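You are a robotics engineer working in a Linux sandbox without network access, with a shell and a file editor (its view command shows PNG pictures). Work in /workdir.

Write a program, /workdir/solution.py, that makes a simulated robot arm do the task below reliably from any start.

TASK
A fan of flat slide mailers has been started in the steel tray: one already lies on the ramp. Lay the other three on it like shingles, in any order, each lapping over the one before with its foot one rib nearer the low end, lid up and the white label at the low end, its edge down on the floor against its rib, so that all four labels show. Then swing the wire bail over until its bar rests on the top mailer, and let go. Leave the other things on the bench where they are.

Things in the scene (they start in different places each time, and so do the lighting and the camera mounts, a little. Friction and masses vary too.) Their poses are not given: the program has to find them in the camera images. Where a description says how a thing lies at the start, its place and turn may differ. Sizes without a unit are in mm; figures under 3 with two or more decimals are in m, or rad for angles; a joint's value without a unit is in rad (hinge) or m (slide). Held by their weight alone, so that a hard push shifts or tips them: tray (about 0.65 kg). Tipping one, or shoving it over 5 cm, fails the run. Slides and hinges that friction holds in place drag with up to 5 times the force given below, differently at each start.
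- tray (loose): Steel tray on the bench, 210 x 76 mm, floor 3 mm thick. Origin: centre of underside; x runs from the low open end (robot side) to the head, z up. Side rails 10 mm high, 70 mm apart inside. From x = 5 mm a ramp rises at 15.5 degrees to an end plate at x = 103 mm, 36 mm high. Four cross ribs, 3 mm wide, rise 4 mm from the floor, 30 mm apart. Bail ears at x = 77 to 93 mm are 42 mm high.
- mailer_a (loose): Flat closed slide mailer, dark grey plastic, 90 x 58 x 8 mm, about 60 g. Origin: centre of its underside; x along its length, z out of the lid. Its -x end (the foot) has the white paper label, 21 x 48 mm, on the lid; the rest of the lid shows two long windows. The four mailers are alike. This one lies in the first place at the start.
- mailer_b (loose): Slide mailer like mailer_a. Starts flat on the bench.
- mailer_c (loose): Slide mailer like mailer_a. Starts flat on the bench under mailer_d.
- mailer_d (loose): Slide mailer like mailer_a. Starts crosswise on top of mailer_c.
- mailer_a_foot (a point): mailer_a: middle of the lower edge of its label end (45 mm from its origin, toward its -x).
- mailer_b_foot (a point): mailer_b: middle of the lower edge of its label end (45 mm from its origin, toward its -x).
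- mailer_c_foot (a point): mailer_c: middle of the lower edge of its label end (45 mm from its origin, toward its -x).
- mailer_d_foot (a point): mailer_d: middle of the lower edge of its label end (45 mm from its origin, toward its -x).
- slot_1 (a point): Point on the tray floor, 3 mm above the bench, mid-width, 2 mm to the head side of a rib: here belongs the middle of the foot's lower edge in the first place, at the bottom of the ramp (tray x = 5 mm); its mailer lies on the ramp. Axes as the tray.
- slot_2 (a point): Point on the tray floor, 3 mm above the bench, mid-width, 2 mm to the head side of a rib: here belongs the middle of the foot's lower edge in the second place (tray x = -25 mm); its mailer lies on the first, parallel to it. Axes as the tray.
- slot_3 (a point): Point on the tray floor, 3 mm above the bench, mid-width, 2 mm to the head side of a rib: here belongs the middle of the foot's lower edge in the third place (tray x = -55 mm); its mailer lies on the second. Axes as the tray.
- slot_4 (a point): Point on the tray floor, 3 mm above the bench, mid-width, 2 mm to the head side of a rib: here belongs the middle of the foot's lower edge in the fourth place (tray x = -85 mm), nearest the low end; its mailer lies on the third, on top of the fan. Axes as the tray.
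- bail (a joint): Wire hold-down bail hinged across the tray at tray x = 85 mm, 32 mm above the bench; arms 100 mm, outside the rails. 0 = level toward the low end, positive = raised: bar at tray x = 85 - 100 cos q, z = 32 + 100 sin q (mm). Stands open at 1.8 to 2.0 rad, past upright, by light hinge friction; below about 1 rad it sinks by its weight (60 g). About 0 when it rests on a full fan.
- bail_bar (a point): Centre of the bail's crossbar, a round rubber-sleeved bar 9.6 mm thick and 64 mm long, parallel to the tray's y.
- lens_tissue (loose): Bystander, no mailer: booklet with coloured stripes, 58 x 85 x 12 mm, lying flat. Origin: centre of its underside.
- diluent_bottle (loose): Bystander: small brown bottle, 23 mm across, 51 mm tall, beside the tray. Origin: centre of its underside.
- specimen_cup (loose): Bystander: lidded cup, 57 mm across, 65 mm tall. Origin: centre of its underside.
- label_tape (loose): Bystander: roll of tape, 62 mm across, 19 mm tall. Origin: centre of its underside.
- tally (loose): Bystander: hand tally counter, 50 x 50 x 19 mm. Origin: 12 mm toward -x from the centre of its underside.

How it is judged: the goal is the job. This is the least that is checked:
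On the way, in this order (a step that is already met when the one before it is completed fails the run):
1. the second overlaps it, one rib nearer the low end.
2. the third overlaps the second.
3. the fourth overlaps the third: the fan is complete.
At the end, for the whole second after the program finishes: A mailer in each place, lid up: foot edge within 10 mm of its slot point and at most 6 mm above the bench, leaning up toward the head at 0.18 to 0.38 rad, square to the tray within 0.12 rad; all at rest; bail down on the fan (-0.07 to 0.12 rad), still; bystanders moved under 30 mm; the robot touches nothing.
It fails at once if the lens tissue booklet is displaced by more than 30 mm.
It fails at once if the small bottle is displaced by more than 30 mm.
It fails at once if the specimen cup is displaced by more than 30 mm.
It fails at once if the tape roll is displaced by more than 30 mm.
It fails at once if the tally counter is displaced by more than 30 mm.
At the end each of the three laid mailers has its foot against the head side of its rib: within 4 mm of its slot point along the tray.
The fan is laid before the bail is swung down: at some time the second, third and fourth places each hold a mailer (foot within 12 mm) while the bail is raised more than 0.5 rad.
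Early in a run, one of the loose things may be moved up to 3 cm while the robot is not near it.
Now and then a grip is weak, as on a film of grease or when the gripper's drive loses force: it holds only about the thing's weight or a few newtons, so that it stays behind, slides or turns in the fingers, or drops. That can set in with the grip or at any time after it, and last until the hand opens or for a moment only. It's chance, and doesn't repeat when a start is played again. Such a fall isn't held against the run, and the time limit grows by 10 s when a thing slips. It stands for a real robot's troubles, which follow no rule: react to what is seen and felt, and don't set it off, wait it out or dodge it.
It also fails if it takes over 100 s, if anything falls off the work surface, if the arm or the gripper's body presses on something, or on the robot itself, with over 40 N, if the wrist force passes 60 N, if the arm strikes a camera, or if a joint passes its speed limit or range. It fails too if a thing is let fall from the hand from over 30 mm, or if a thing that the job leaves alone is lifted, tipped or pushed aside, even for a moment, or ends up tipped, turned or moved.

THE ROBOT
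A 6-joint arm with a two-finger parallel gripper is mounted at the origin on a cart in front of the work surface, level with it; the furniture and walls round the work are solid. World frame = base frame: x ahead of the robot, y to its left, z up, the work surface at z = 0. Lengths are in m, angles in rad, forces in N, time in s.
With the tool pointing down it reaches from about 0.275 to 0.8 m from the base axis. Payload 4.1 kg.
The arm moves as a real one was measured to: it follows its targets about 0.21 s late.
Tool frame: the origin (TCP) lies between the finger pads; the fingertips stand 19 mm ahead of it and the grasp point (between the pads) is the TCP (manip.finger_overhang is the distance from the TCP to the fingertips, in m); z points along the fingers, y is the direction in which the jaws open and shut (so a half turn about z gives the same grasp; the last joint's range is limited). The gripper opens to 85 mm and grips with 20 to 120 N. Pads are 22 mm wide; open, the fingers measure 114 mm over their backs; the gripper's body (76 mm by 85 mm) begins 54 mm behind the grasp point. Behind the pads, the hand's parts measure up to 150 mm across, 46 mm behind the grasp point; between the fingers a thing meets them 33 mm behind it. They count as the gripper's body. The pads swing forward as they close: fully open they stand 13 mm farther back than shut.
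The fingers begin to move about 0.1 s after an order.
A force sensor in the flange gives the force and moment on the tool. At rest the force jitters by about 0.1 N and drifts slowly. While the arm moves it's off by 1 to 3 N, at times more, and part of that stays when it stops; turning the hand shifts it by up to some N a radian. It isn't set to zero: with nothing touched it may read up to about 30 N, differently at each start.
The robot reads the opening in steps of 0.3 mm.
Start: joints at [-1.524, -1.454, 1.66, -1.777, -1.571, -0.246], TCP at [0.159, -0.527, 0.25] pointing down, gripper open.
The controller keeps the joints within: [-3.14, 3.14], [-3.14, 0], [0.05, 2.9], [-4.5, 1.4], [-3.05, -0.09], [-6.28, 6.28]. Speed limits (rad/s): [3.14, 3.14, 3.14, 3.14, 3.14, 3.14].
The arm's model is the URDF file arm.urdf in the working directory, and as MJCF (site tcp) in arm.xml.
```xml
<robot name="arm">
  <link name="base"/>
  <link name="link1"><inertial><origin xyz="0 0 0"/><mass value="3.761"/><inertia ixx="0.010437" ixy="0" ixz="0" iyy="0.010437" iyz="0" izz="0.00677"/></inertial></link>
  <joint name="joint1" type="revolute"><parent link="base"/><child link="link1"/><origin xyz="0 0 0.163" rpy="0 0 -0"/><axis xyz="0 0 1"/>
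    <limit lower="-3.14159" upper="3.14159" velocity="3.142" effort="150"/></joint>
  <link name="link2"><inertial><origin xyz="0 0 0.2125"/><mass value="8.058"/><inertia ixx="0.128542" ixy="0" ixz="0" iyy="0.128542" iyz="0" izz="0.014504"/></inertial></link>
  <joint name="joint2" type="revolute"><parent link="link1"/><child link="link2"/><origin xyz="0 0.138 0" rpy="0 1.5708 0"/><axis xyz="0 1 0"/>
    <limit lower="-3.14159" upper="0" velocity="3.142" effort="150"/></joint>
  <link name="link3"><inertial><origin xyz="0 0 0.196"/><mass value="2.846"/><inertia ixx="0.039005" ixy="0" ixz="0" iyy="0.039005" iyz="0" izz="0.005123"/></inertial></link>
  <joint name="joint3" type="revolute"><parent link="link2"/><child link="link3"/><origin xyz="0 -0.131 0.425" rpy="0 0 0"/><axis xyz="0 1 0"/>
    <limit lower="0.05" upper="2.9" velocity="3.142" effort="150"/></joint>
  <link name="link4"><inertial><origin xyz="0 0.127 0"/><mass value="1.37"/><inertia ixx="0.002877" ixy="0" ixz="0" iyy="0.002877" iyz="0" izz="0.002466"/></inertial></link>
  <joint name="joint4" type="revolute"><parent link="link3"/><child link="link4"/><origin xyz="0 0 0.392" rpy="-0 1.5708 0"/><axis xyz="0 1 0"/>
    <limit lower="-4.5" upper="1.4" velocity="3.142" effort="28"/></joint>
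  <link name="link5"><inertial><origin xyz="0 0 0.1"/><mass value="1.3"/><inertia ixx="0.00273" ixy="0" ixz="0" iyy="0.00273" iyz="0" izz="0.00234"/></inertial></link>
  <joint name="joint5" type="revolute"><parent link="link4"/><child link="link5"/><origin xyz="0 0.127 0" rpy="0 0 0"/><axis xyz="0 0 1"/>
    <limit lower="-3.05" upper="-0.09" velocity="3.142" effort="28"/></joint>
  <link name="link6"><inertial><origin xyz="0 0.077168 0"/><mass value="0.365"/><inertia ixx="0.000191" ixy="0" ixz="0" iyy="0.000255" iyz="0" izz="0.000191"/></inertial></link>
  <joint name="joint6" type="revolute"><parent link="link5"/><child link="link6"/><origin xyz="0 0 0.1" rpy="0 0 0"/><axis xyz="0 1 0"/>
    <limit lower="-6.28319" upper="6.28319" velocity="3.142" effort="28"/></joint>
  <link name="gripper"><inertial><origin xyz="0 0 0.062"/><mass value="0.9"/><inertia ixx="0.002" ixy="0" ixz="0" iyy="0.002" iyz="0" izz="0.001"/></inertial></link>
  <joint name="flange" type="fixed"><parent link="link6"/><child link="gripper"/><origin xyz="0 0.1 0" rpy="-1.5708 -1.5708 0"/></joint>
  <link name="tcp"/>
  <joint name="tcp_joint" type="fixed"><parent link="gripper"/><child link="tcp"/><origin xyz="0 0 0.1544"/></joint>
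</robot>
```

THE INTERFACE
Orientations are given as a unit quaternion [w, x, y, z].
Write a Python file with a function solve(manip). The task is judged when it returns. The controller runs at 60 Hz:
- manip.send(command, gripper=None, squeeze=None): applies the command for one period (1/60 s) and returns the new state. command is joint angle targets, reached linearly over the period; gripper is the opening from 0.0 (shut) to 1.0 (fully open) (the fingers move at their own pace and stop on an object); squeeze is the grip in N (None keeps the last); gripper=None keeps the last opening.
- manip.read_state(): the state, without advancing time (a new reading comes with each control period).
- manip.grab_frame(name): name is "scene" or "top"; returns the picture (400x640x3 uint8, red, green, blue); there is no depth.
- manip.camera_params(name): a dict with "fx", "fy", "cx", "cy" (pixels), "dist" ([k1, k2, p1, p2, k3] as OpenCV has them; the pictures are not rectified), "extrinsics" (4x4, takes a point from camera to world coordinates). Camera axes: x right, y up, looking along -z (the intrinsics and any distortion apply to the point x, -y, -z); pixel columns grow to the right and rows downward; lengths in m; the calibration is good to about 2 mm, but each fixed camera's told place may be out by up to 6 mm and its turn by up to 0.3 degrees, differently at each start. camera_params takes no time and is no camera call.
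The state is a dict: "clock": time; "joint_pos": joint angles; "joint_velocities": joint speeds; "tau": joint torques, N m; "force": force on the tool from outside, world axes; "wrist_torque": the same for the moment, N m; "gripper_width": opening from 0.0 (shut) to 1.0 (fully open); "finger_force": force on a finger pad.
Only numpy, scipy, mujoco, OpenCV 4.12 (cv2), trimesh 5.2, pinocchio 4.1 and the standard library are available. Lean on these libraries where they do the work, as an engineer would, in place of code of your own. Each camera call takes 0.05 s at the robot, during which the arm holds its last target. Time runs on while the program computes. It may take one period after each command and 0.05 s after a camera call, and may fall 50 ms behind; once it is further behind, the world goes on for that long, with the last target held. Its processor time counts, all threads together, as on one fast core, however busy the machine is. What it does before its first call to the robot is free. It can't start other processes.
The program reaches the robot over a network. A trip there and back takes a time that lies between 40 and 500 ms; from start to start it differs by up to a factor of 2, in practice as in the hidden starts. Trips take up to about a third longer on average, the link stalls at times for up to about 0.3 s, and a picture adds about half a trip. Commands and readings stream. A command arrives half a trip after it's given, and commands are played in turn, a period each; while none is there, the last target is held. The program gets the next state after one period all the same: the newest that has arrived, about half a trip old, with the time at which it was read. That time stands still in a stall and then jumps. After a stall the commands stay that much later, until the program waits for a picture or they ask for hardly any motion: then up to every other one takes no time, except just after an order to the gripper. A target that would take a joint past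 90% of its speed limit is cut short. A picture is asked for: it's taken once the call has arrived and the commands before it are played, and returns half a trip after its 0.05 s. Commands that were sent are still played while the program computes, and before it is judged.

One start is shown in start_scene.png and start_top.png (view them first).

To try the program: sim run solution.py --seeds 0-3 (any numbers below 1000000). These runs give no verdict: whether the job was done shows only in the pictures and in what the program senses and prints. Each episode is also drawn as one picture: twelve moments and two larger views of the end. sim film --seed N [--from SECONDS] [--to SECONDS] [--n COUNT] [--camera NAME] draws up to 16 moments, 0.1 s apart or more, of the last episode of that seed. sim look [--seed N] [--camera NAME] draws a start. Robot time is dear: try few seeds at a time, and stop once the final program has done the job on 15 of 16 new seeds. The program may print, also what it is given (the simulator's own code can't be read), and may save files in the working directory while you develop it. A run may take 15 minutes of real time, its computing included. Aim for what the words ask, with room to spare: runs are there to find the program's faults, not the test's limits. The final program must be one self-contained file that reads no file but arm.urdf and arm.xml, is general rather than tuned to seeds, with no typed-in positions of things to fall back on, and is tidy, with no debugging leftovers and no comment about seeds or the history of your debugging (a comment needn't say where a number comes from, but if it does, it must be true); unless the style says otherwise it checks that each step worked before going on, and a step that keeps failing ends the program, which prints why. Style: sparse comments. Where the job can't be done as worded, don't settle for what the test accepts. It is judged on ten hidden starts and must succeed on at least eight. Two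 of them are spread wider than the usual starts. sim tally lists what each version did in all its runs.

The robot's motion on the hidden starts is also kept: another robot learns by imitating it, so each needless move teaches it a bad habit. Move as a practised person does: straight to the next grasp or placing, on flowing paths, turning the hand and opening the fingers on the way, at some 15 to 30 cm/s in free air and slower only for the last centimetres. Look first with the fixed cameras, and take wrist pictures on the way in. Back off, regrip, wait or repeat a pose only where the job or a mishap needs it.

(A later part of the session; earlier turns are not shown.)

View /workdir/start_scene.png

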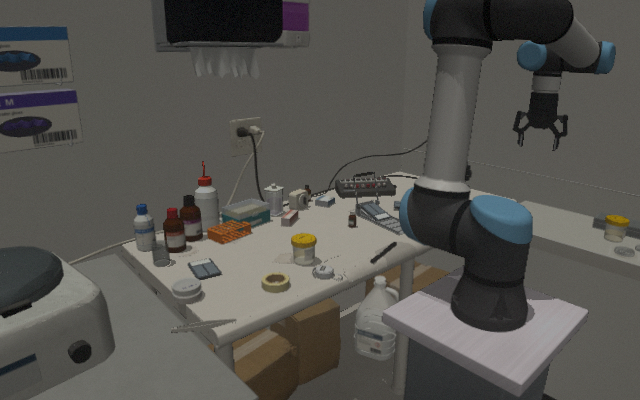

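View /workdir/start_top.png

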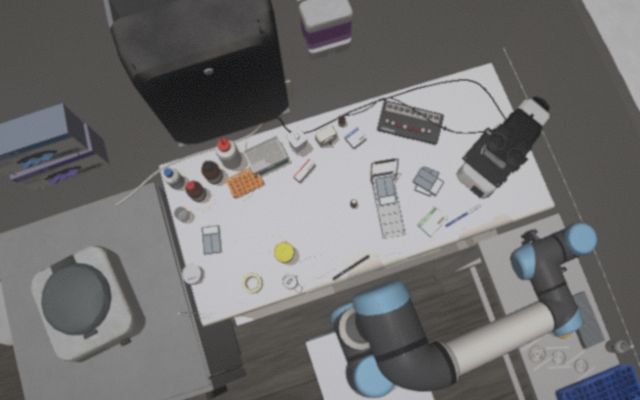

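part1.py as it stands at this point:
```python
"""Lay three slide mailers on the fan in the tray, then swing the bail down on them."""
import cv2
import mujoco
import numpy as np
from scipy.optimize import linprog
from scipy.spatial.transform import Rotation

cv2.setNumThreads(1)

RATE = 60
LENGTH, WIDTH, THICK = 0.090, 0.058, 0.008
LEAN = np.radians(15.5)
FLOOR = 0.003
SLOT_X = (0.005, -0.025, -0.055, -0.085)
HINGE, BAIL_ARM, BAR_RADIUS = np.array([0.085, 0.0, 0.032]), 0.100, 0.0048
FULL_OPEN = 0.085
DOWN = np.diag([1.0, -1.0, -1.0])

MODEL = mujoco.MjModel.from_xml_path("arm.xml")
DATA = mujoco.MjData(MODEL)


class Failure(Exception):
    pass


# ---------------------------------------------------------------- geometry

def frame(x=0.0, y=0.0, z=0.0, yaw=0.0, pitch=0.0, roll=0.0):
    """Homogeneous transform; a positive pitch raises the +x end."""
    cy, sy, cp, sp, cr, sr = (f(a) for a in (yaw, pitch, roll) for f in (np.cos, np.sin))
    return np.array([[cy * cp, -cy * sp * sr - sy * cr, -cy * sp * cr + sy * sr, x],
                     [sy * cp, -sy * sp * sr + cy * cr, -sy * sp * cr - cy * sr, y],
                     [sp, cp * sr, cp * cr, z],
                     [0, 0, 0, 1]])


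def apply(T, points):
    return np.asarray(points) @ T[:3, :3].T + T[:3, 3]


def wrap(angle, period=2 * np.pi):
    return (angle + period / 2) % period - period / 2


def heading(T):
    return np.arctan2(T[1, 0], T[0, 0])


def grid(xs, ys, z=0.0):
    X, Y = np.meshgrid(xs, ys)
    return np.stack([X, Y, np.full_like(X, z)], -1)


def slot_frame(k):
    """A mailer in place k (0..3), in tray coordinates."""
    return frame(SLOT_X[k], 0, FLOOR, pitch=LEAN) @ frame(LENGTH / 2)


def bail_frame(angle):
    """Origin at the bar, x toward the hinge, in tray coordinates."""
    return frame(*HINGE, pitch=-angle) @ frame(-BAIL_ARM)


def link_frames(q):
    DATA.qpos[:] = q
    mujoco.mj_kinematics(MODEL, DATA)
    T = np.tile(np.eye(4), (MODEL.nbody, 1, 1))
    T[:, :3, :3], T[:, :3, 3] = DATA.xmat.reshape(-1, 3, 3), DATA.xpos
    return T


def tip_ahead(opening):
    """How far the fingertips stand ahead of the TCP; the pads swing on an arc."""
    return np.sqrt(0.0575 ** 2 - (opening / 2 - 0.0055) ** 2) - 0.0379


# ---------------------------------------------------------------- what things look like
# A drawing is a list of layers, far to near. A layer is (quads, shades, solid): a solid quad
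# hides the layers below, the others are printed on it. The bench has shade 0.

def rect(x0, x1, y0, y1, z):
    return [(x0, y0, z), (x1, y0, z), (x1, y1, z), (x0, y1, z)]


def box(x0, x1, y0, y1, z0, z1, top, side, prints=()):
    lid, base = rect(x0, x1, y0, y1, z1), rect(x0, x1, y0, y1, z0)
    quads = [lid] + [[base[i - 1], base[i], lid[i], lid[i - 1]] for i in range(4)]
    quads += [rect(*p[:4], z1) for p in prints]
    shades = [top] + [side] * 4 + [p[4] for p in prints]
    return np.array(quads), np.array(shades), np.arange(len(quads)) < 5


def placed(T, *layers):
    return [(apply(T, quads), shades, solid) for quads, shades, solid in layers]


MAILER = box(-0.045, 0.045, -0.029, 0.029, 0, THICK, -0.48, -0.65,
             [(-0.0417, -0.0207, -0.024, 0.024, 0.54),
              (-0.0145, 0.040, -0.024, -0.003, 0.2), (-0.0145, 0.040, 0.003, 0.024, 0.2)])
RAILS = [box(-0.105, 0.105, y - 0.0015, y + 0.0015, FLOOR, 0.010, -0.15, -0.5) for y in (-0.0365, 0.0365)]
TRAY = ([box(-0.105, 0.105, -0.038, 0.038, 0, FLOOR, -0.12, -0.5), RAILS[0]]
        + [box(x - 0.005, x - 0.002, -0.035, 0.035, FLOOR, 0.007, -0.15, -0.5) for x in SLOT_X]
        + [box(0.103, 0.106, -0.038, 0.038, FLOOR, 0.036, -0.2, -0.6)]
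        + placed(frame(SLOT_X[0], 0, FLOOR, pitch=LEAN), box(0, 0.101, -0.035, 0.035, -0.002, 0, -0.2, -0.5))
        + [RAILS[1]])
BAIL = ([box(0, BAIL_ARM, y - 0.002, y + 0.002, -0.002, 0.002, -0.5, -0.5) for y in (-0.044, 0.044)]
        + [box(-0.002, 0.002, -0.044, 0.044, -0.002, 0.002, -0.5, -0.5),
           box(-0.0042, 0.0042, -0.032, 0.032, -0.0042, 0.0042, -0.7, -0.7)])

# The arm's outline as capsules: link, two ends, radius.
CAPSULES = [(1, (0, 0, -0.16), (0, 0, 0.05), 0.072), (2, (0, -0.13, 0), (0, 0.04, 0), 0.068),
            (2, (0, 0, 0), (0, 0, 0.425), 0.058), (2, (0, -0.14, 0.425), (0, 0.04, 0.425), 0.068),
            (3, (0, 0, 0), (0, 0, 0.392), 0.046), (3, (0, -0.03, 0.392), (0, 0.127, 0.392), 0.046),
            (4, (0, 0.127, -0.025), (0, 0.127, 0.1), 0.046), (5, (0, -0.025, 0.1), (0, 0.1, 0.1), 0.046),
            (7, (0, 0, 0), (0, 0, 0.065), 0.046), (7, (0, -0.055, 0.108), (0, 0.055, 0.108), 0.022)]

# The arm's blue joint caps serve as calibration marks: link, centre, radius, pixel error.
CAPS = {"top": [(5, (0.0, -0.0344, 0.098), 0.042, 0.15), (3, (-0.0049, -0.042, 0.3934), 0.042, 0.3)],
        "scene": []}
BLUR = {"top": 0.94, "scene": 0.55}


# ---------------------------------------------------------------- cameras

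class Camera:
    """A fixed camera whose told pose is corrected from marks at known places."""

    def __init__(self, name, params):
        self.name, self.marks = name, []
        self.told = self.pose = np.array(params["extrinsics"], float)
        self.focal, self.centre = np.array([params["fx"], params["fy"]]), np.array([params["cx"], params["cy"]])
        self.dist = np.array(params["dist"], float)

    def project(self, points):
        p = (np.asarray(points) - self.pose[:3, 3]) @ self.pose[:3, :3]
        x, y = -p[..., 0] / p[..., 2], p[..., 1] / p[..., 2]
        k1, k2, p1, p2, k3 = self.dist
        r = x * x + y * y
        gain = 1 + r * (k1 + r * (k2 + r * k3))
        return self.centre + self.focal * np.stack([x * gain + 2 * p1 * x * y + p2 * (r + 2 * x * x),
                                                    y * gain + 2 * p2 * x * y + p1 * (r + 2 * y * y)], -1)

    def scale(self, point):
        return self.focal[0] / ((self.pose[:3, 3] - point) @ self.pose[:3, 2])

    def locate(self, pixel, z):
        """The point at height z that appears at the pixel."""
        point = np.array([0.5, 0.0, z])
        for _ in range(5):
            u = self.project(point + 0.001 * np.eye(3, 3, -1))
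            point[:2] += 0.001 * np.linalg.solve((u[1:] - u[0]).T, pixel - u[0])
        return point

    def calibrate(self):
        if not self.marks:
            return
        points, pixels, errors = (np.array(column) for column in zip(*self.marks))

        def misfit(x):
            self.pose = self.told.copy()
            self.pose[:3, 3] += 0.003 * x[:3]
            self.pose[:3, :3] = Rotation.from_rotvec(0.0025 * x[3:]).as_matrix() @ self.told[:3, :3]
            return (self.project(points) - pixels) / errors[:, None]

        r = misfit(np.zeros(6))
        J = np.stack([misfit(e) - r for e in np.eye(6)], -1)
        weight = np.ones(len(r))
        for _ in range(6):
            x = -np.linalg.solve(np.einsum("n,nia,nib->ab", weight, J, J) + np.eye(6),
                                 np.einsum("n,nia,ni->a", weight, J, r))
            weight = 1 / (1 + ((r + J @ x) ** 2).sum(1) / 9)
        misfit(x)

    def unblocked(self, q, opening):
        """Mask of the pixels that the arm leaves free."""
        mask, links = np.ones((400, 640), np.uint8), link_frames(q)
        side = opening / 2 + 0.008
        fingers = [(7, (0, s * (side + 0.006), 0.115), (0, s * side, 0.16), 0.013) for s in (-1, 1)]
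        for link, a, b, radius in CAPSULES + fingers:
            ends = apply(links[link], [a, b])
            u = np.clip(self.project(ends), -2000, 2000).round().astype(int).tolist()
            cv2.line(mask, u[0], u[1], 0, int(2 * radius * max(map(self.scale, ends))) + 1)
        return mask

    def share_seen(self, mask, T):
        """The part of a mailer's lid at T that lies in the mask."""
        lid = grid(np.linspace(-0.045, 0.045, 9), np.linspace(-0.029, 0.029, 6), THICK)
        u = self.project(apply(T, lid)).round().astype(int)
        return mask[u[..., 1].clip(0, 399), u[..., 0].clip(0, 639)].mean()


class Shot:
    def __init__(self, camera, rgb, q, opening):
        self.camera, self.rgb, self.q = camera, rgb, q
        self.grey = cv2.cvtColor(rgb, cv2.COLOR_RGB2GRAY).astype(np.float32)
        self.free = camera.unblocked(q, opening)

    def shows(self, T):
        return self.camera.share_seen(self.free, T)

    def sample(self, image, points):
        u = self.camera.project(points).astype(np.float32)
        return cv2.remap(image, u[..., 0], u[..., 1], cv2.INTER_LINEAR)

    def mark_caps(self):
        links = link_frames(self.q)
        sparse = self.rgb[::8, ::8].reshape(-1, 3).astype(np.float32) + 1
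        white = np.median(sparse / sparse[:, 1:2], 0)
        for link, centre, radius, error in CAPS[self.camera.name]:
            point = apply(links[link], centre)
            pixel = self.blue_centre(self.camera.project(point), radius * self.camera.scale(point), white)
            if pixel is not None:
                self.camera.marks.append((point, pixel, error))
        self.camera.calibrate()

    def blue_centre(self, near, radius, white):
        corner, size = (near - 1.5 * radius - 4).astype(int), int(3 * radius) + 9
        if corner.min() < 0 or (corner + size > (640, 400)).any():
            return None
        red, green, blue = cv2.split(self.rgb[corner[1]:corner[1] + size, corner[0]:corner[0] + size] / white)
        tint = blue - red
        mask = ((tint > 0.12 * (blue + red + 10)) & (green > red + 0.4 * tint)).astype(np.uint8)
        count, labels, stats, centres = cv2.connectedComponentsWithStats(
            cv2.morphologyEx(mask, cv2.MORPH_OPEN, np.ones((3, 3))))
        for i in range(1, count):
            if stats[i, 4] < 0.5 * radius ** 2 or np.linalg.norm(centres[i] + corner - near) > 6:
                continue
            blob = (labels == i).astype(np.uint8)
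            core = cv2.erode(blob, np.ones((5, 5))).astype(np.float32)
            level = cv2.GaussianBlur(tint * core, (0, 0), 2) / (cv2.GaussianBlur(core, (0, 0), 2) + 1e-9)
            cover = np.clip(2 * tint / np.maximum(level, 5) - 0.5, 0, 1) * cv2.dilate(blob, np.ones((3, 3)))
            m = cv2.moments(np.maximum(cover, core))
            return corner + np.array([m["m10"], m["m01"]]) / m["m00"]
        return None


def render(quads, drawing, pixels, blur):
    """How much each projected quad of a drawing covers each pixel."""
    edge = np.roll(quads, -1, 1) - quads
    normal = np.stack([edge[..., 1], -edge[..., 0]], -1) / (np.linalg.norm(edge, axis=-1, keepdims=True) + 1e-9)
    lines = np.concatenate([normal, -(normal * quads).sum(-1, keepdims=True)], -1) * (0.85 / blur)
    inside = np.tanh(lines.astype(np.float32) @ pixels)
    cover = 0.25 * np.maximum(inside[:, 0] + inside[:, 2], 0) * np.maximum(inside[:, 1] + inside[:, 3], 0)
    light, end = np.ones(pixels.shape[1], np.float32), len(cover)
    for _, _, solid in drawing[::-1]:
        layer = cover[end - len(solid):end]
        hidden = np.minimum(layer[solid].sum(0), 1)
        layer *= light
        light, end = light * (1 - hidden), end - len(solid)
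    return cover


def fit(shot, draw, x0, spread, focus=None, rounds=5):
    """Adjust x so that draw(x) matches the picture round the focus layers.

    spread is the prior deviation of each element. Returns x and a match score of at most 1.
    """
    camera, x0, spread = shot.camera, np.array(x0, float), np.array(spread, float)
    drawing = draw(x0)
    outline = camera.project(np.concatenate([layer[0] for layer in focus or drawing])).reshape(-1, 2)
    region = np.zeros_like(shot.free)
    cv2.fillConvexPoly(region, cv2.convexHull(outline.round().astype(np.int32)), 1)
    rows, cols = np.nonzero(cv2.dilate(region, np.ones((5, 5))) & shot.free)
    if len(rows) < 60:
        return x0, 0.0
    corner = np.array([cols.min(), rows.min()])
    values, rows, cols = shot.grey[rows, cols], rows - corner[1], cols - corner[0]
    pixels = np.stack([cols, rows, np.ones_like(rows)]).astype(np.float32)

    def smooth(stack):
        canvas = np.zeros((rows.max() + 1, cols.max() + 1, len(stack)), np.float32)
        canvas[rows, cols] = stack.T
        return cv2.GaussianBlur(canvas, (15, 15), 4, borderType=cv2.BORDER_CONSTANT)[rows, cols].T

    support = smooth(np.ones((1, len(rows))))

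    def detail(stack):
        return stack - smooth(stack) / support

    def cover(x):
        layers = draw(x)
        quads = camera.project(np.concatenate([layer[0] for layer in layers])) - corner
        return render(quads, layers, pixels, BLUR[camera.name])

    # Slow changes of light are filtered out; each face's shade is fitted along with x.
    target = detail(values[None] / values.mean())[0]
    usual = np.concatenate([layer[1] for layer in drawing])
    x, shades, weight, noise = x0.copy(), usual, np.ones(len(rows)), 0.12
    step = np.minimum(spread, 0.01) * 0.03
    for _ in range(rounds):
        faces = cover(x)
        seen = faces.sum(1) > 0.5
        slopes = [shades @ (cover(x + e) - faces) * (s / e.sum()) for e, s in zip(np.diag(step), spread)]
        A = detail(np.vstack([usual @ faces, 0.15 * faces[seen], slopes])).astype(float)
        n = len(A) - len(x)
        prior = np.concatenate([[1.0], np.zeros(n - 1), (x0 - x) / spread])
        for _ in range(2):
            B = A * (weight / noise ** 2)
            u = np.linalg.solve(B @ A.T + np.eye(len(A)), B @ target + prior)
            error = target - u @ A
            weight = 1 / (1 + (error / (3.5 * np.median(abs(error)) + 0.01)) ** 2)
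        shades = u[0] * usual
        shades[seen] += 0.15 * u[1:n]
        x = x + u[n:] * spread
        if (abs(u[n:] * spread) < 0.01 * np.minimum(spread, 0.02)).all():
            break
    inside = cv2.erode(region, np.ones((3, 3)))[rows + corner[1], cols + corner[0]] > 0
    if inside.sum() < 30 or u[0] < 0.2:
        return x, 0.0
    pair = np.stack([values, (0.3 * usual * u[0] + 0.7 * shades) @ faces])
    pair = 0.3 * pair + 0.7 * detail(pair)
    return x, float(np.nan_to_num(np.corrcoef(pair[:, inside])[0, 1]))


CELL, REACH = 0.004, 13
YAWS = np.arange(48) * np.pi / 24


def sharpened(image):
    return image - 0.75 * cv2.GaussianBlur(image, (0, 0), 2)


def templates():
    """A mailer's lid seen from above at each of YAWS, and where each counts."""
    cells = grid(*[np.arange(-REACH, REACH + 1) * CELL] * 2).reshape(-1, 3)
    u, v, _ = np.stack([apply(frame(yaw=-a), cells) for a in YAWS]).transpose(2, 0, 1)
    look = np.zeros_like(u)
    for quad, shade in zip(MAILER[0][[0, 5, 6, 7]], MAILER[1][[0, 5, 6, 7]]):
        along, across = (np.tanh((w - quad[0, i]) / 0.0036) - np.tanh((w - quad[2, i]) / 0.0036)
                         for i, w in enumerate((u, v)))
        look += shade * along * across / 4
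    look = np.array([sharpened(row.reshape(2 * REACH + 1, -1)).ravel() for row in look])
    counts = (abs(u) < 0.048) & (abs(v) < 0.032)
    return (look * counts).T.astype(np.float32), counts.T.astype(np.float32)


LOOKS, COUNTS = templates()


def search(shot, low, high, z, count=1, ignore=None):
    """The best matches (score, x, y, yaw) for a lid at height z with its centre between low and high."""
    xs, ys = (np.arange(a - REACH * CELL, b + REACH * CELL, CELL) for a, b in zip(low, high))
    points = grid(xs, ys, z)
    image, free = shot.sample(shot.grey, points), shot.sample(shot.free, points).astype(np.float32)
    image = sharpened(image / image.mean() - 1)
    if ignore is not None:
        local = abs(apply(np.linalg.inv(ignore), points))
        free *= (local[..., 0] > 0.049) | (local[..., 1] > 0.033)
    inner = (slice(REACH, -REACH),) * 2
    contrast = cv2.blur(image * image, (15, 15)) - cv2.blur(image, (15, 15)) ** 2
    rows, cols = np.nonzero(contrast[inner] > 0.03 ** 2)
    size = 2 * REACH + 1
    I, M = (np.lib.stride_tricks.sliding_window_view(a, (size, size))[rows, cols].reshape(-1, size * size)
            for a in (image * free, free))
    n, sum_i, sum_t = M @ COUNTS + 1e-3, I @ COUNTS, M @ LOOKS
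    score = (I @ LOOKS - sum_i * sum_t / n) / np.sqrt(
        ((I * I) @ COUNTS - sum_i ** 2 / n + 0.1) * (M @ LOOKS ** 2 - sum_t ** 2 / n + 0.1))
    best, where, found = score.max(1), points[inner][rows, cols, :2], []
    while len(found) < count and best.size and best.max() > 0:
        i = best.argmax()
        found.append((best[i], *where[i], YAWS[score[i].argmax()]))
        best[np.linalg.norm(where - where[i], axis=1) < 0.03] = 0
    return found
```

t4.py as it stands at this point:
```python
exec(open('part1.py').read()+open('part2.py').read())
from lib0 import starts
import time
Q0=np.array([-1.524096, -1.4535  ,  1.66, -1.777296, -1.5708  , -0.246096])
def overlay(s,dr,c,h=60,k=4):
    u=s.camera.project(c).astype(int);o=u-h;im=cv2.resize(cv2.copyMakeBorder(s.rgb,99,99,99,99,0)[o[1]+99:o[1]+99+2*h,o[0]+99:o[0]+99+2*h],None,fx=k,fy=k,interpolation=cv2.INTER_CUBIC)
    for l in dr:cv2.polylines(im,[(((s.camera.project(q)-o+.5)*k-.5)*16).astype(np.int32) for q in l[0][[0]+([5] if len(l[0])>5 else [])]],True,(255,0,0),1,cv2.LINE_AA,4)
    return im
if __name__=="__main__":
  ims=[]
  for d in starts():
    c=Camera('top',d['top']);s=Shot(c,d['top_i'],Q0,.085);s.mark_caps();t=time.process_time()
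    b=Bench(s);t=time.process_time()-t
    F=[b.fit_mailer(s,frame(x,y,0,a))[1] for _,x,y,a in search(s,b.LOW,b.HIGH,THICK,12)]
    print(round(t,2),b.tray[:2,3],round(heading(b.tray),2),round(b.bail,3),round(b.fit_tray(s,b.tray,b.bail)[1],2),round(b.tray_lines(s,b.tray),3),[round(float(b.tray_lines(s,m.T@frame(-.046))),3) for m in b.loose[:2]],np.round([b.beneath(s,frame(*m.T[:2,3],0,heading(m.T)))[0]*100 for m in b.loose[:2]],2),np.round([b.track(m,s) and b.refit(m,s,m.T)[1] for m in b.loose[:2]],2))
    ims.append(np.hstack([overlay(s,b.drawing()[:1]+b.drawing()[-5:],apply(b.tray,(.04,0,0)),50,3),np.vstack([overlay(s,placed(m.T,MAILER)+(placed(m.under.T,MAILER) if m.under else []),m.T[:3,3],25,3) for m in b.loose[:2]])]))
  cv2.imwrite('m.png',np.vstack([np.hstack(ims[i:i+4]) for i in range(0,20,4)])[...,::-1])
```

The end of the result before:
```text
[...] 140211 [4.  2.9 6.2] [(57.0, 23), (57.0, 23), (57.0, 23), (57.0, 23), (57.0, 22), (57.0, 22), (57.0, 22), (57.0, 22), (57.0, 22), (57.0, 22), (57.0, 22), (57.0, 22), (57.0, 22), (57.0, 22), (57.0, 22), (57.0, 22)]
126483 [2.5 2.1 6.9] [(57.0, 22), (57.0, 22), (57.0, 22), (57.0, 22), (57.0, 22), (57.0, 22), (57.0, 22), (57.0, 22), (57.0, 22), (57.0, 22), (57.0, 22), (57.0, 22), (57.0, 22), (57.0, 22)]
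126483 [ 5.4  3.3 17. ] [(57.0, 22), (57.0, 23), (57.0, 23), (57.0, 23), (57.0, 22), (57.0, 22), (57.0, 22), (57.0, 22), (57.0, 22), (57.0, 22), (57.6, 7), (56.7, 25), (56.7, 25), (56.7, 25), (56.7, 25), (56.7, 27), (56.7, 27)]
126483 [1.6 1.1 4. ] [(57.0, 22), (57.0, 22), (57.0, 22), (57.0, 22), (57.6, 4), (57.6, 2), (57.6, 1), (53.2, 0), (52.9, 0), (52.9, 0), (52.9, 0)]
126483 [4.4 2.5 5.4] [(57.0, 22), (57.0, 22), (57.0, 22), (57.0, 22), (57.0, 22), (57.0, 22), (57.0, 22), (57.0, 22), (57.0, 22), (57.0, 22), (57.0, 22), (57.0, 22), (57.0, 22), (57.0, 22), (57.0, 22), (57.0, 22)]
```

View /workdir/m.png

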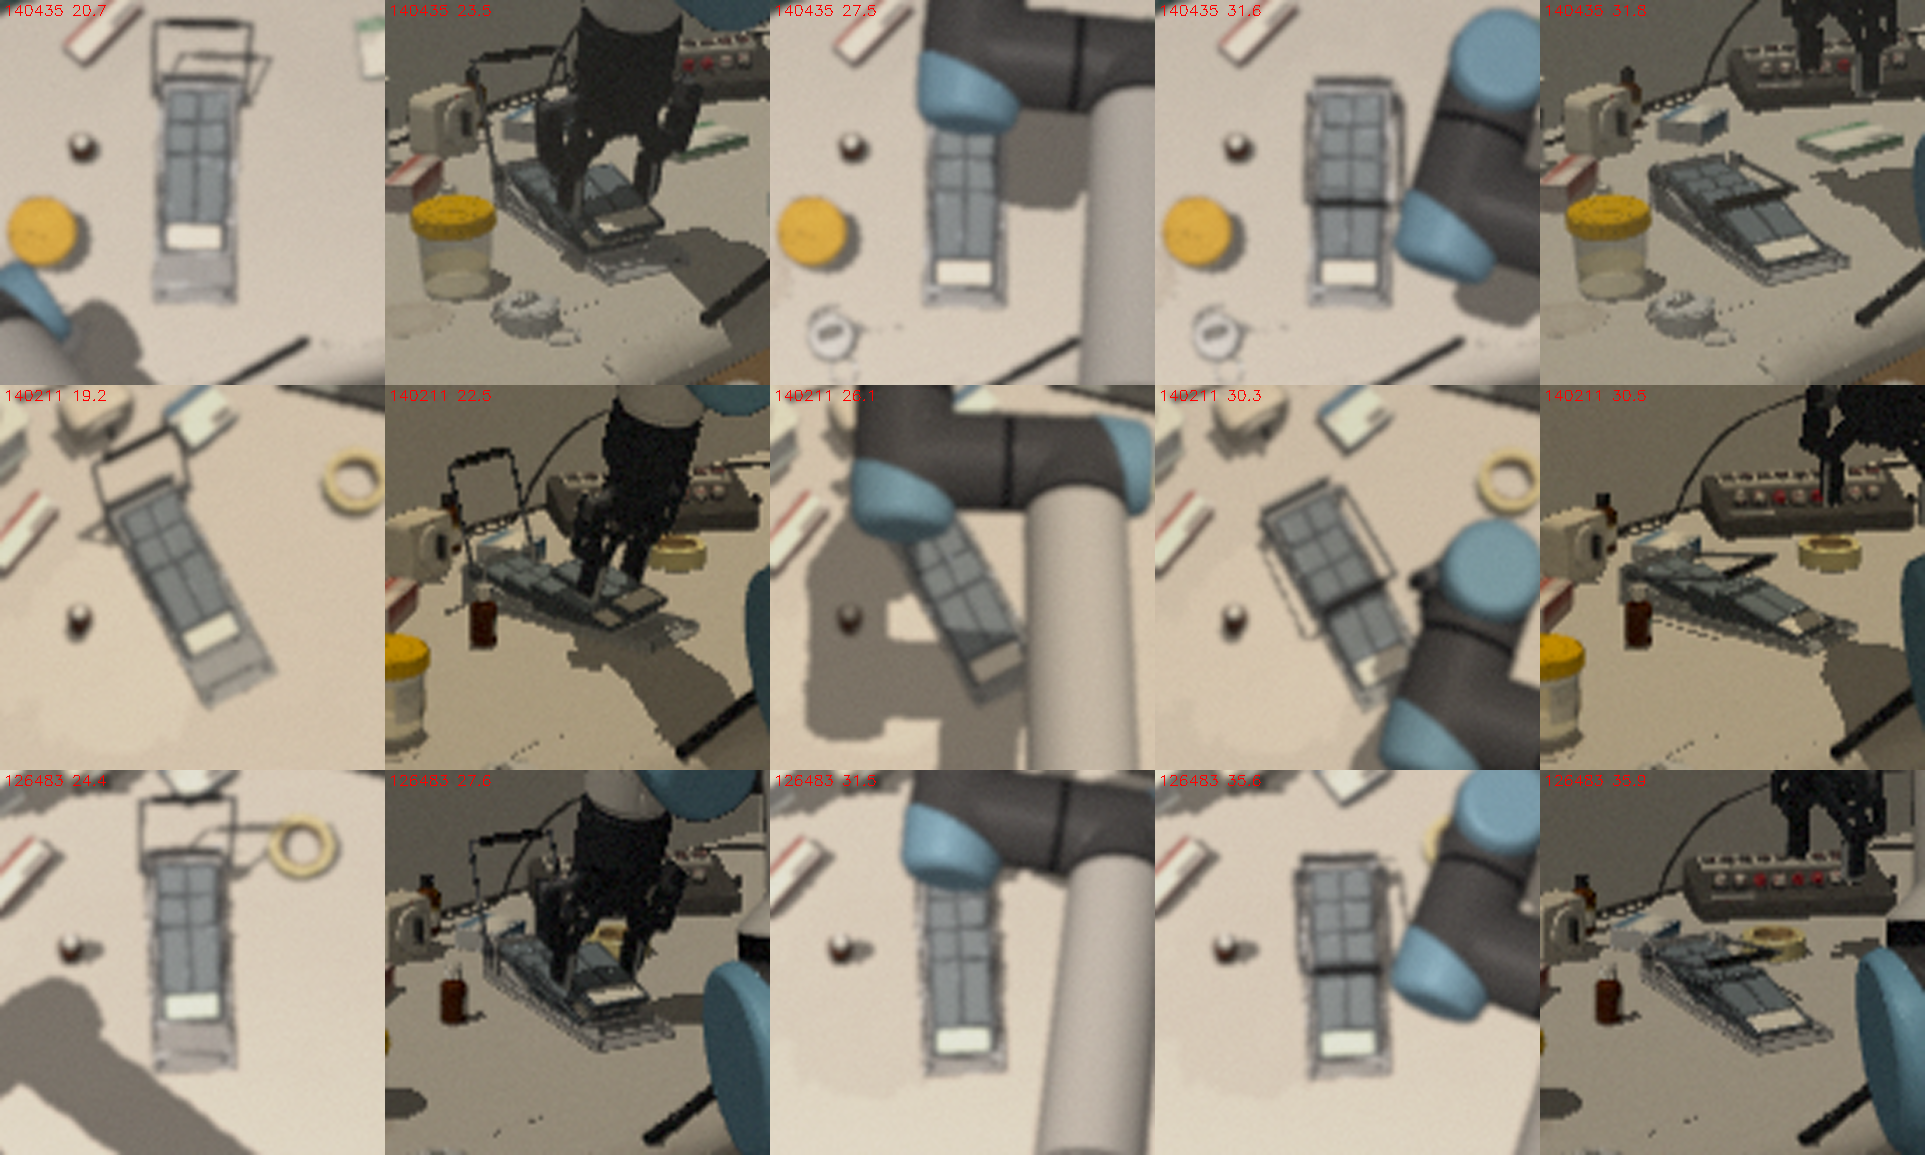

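```bash
cd /workdir; python3 - <<'E'
s=open('part1.py').read()
a=s.index("    support = smooth(");b=s.index("CELL, REACH")
s=s[:a]+'''    support = smooth(np.ones((1, len(rows))))

    def detail(stack):
        return stack - smooth(stack) / support

    def cover(x):
        layers = draw(x)
        quads = camera.project(np.concatenate([layer[0] for layer in layers])) - corner
        return render(quads, layers, pixels, BLUR[camera.name])

    # Comparing the fine detail of log brightness takes out shadows and glare.
    # The overall contrast and each face's shade are fitted along with x.
    target = detail(np.log(values[None] + 5))[0]
    usual = np.concatenate([layer[1] for layer in drawing])
    x, tint, gain, weight, noise = x0.copy(), np.zeros(len(usual)), 1.0, np.ones(len(rows)), 0.1
    step = np.minimum(spread, 0.01) * 0.03
    for _ in range(rounds):
        faces, shades = cover(x), usual + tint
        seen, model = faces.sum(1) > 0.5, np.maximum(1 + shades @ faces, 0.1)
        slopes = [shades @ (cover(x + e) - faces) * (s / e.sum()) for e, s in zip(np.diag(step), spread)]
        A = detail(np.vstack([np.log(model), gain * np.vstack([0.1 * faces[seen], slopes]) / model])).astype(float)
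        n = len(A) - len(x)
        prior = np.concatenate([[1.0], -tint[seen] / 0.1, (x0 - x) / spread])
        for _ in range(2):
            B = A * (weight / noise ** 2)
            u = np.linalg.solve(B @ A.T + np.eye(len(A)), B @ target + prior)
            error = target - u @ A
            weight = 1 / (1 + (error / (3.5 * np.median(abs(error)) + 0.01)) ** 2)
        gain, x = max(u[0], 0.2), x + u[n:] * spread
        tint[seen] = np.clip(tint[seen] + 0.1 * u[1:n], -0.25, 0.25)
        if (abs(u[n:] * spread) < 0.01 * np.minimum(spread, 0.02)).all():
            break
    inside = cv2.erode(region, np.ones((3, 3)))[rows + corner[1], cols + corner[0]] > 0
    if inside.sum() < 30 or u[0] < 0.2:
        return x, 0.0
    return x, float(np.corrcoef(target[inside], A[0, inside])[0, 1])


'''+s[b:]
s=s.replace("(15, 15), 4, borderType","(11, 11), 2.5, borderType")
open('part1.py','w').write(s)
s=open('t4.py').read()
s=s.replace("for m in b.loose[:2]],2))","for m in b.loose[:2]],2),np.round(sorted(F)[::-1][:7],2))")
open('t4.py','w').write(s)
E
OMP_NUM_THREADS=1 python3 t4.py
cat > obs.py <<'E'
exec(open('t4.py').read().split('if __name__')[0])
import pickle,glob,sys
def shots(d):
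    cams={n:Camera(n,d[n]) for n in('top','scene')};S=[]
    for n,im,s,i in d['pics']:
        sh=Shot(cams[n],im,np.array(s['joint_pos']),s['gripper_width']*.085);sh.i=i;sh.t=s['clock'];sh.v=np.abs(s['joint_velocities']).max();S.append(sh)
        if n=='top':sh.mark_caps()
    return cams,S
def pairs(d,cams,S):
    L=d['log'];out=[];ev=[e for e in d['ev'] if e['name'] in('pick','lay')];top=[s for s in S if s.camera.name=='top']
    for p,l in zip(ev,ev[1:]):
        if p['name']!='pick' or l['name']!='lay':continue
        seg=L[l['i0']:l['i1']];op=[i for i,x in enumerate(seg) if x[1]*85>60]
        if not op or min(x[2]['finger_force'] for x in seg[5:op[0]])<15:continue
        Hp,Hl=forward(L[p['i1']-1][0]),forward(seg[op[0]][0]);o=[]
        for H,cand in((Hp,[s for s in top if s.i<p['i1']-30][::-1][:1]),(Hl,[s for s in top if s.i>l['i1']][:1])):
            best=(0,)
            for s in cand:
              for a in(0,np.pi):
                T=H@frame(z=-tip_ahead(WIDTH)-.001,yaw=a)
                if H is Hl:T=frame(z=-.0006)@T
                if s.shows(T)<.8:continue
                around=Bench.drawing(None,l['tray'],1.9,l['fan'][:-1])[:-4] if H is Hl else ()
                U,sc=Bench.fit_mailer(s,T,around)
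                if sc>best[0]:best=(sc,apply(U,(0,0,THICK)))
            o.append(best)
        if min(o[0][0],o[1][0])>.85:out.append((Hp,Hl,cams['top'].project(o[0][1]),o[0][1][2],cams['top'].project(o[1][1]),o[1][1][2]))
        else:print('skip',o[0][0],o[1][0])
    return out
if __name__=='__main__':
  for f in sorted(glob.glob('data/r_*')):
    d=pickle.load(open(f,'rb'));cams,S=shots(d);c=cams['top']
    for Hp,Hl,u,z,v,w in pairs(d,cams,S):
        a=apply(np.linalg.inv(Hp),c.locate(u,z));b=apply(np.linalg.inv(Hl),c.locate(v,w));print(f,(a*1000).round(1),(b*1000).round(1),np.sign(Hl[0,0]))
E
OMP_NUM_THREADS=1 python3 obs.py
```

```text
data/r_126483.pkl [ 1.2 -1.  -7.6] [ 3.2 -0.7 -7.3] -1.0
data/r_126483.pkl [-0.  -0.2 -7.6] [ 0.6 -0.7 -8. ] -1.0
skip 0.9858171995978283 0
data/r_140211.pkl [-0.  -1.3 -7.6] [ 1.3  3.9 -8.6] 1.0
data/r_140211.pkl [-2.2 -0.7 -7.6] [ 0.3 -3.5 -8.1] -1.0
data/r_140435.pkl [ 0.5 -0.8 -7.6] [ 2.  -1.6 -7.6] -1.0
data/r_140435.pkl [ 0.3  0.4 -7.6] [ 2.6 -1.8 -7.5] -1.0
data/r_140435.pkl [ 0.1  0.  -7.6] [ 0.2 -1.2 -8.1] -1.0
Traceback (most recent call last):
  File "/workdir/t4.py", line 13, in <module>
    b=Bench(s);t=time.process_time()-t
  File "<string>", line 409, in __init__
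  File "<string>", line 462, in find_tray
Failure: can't find the tray
```

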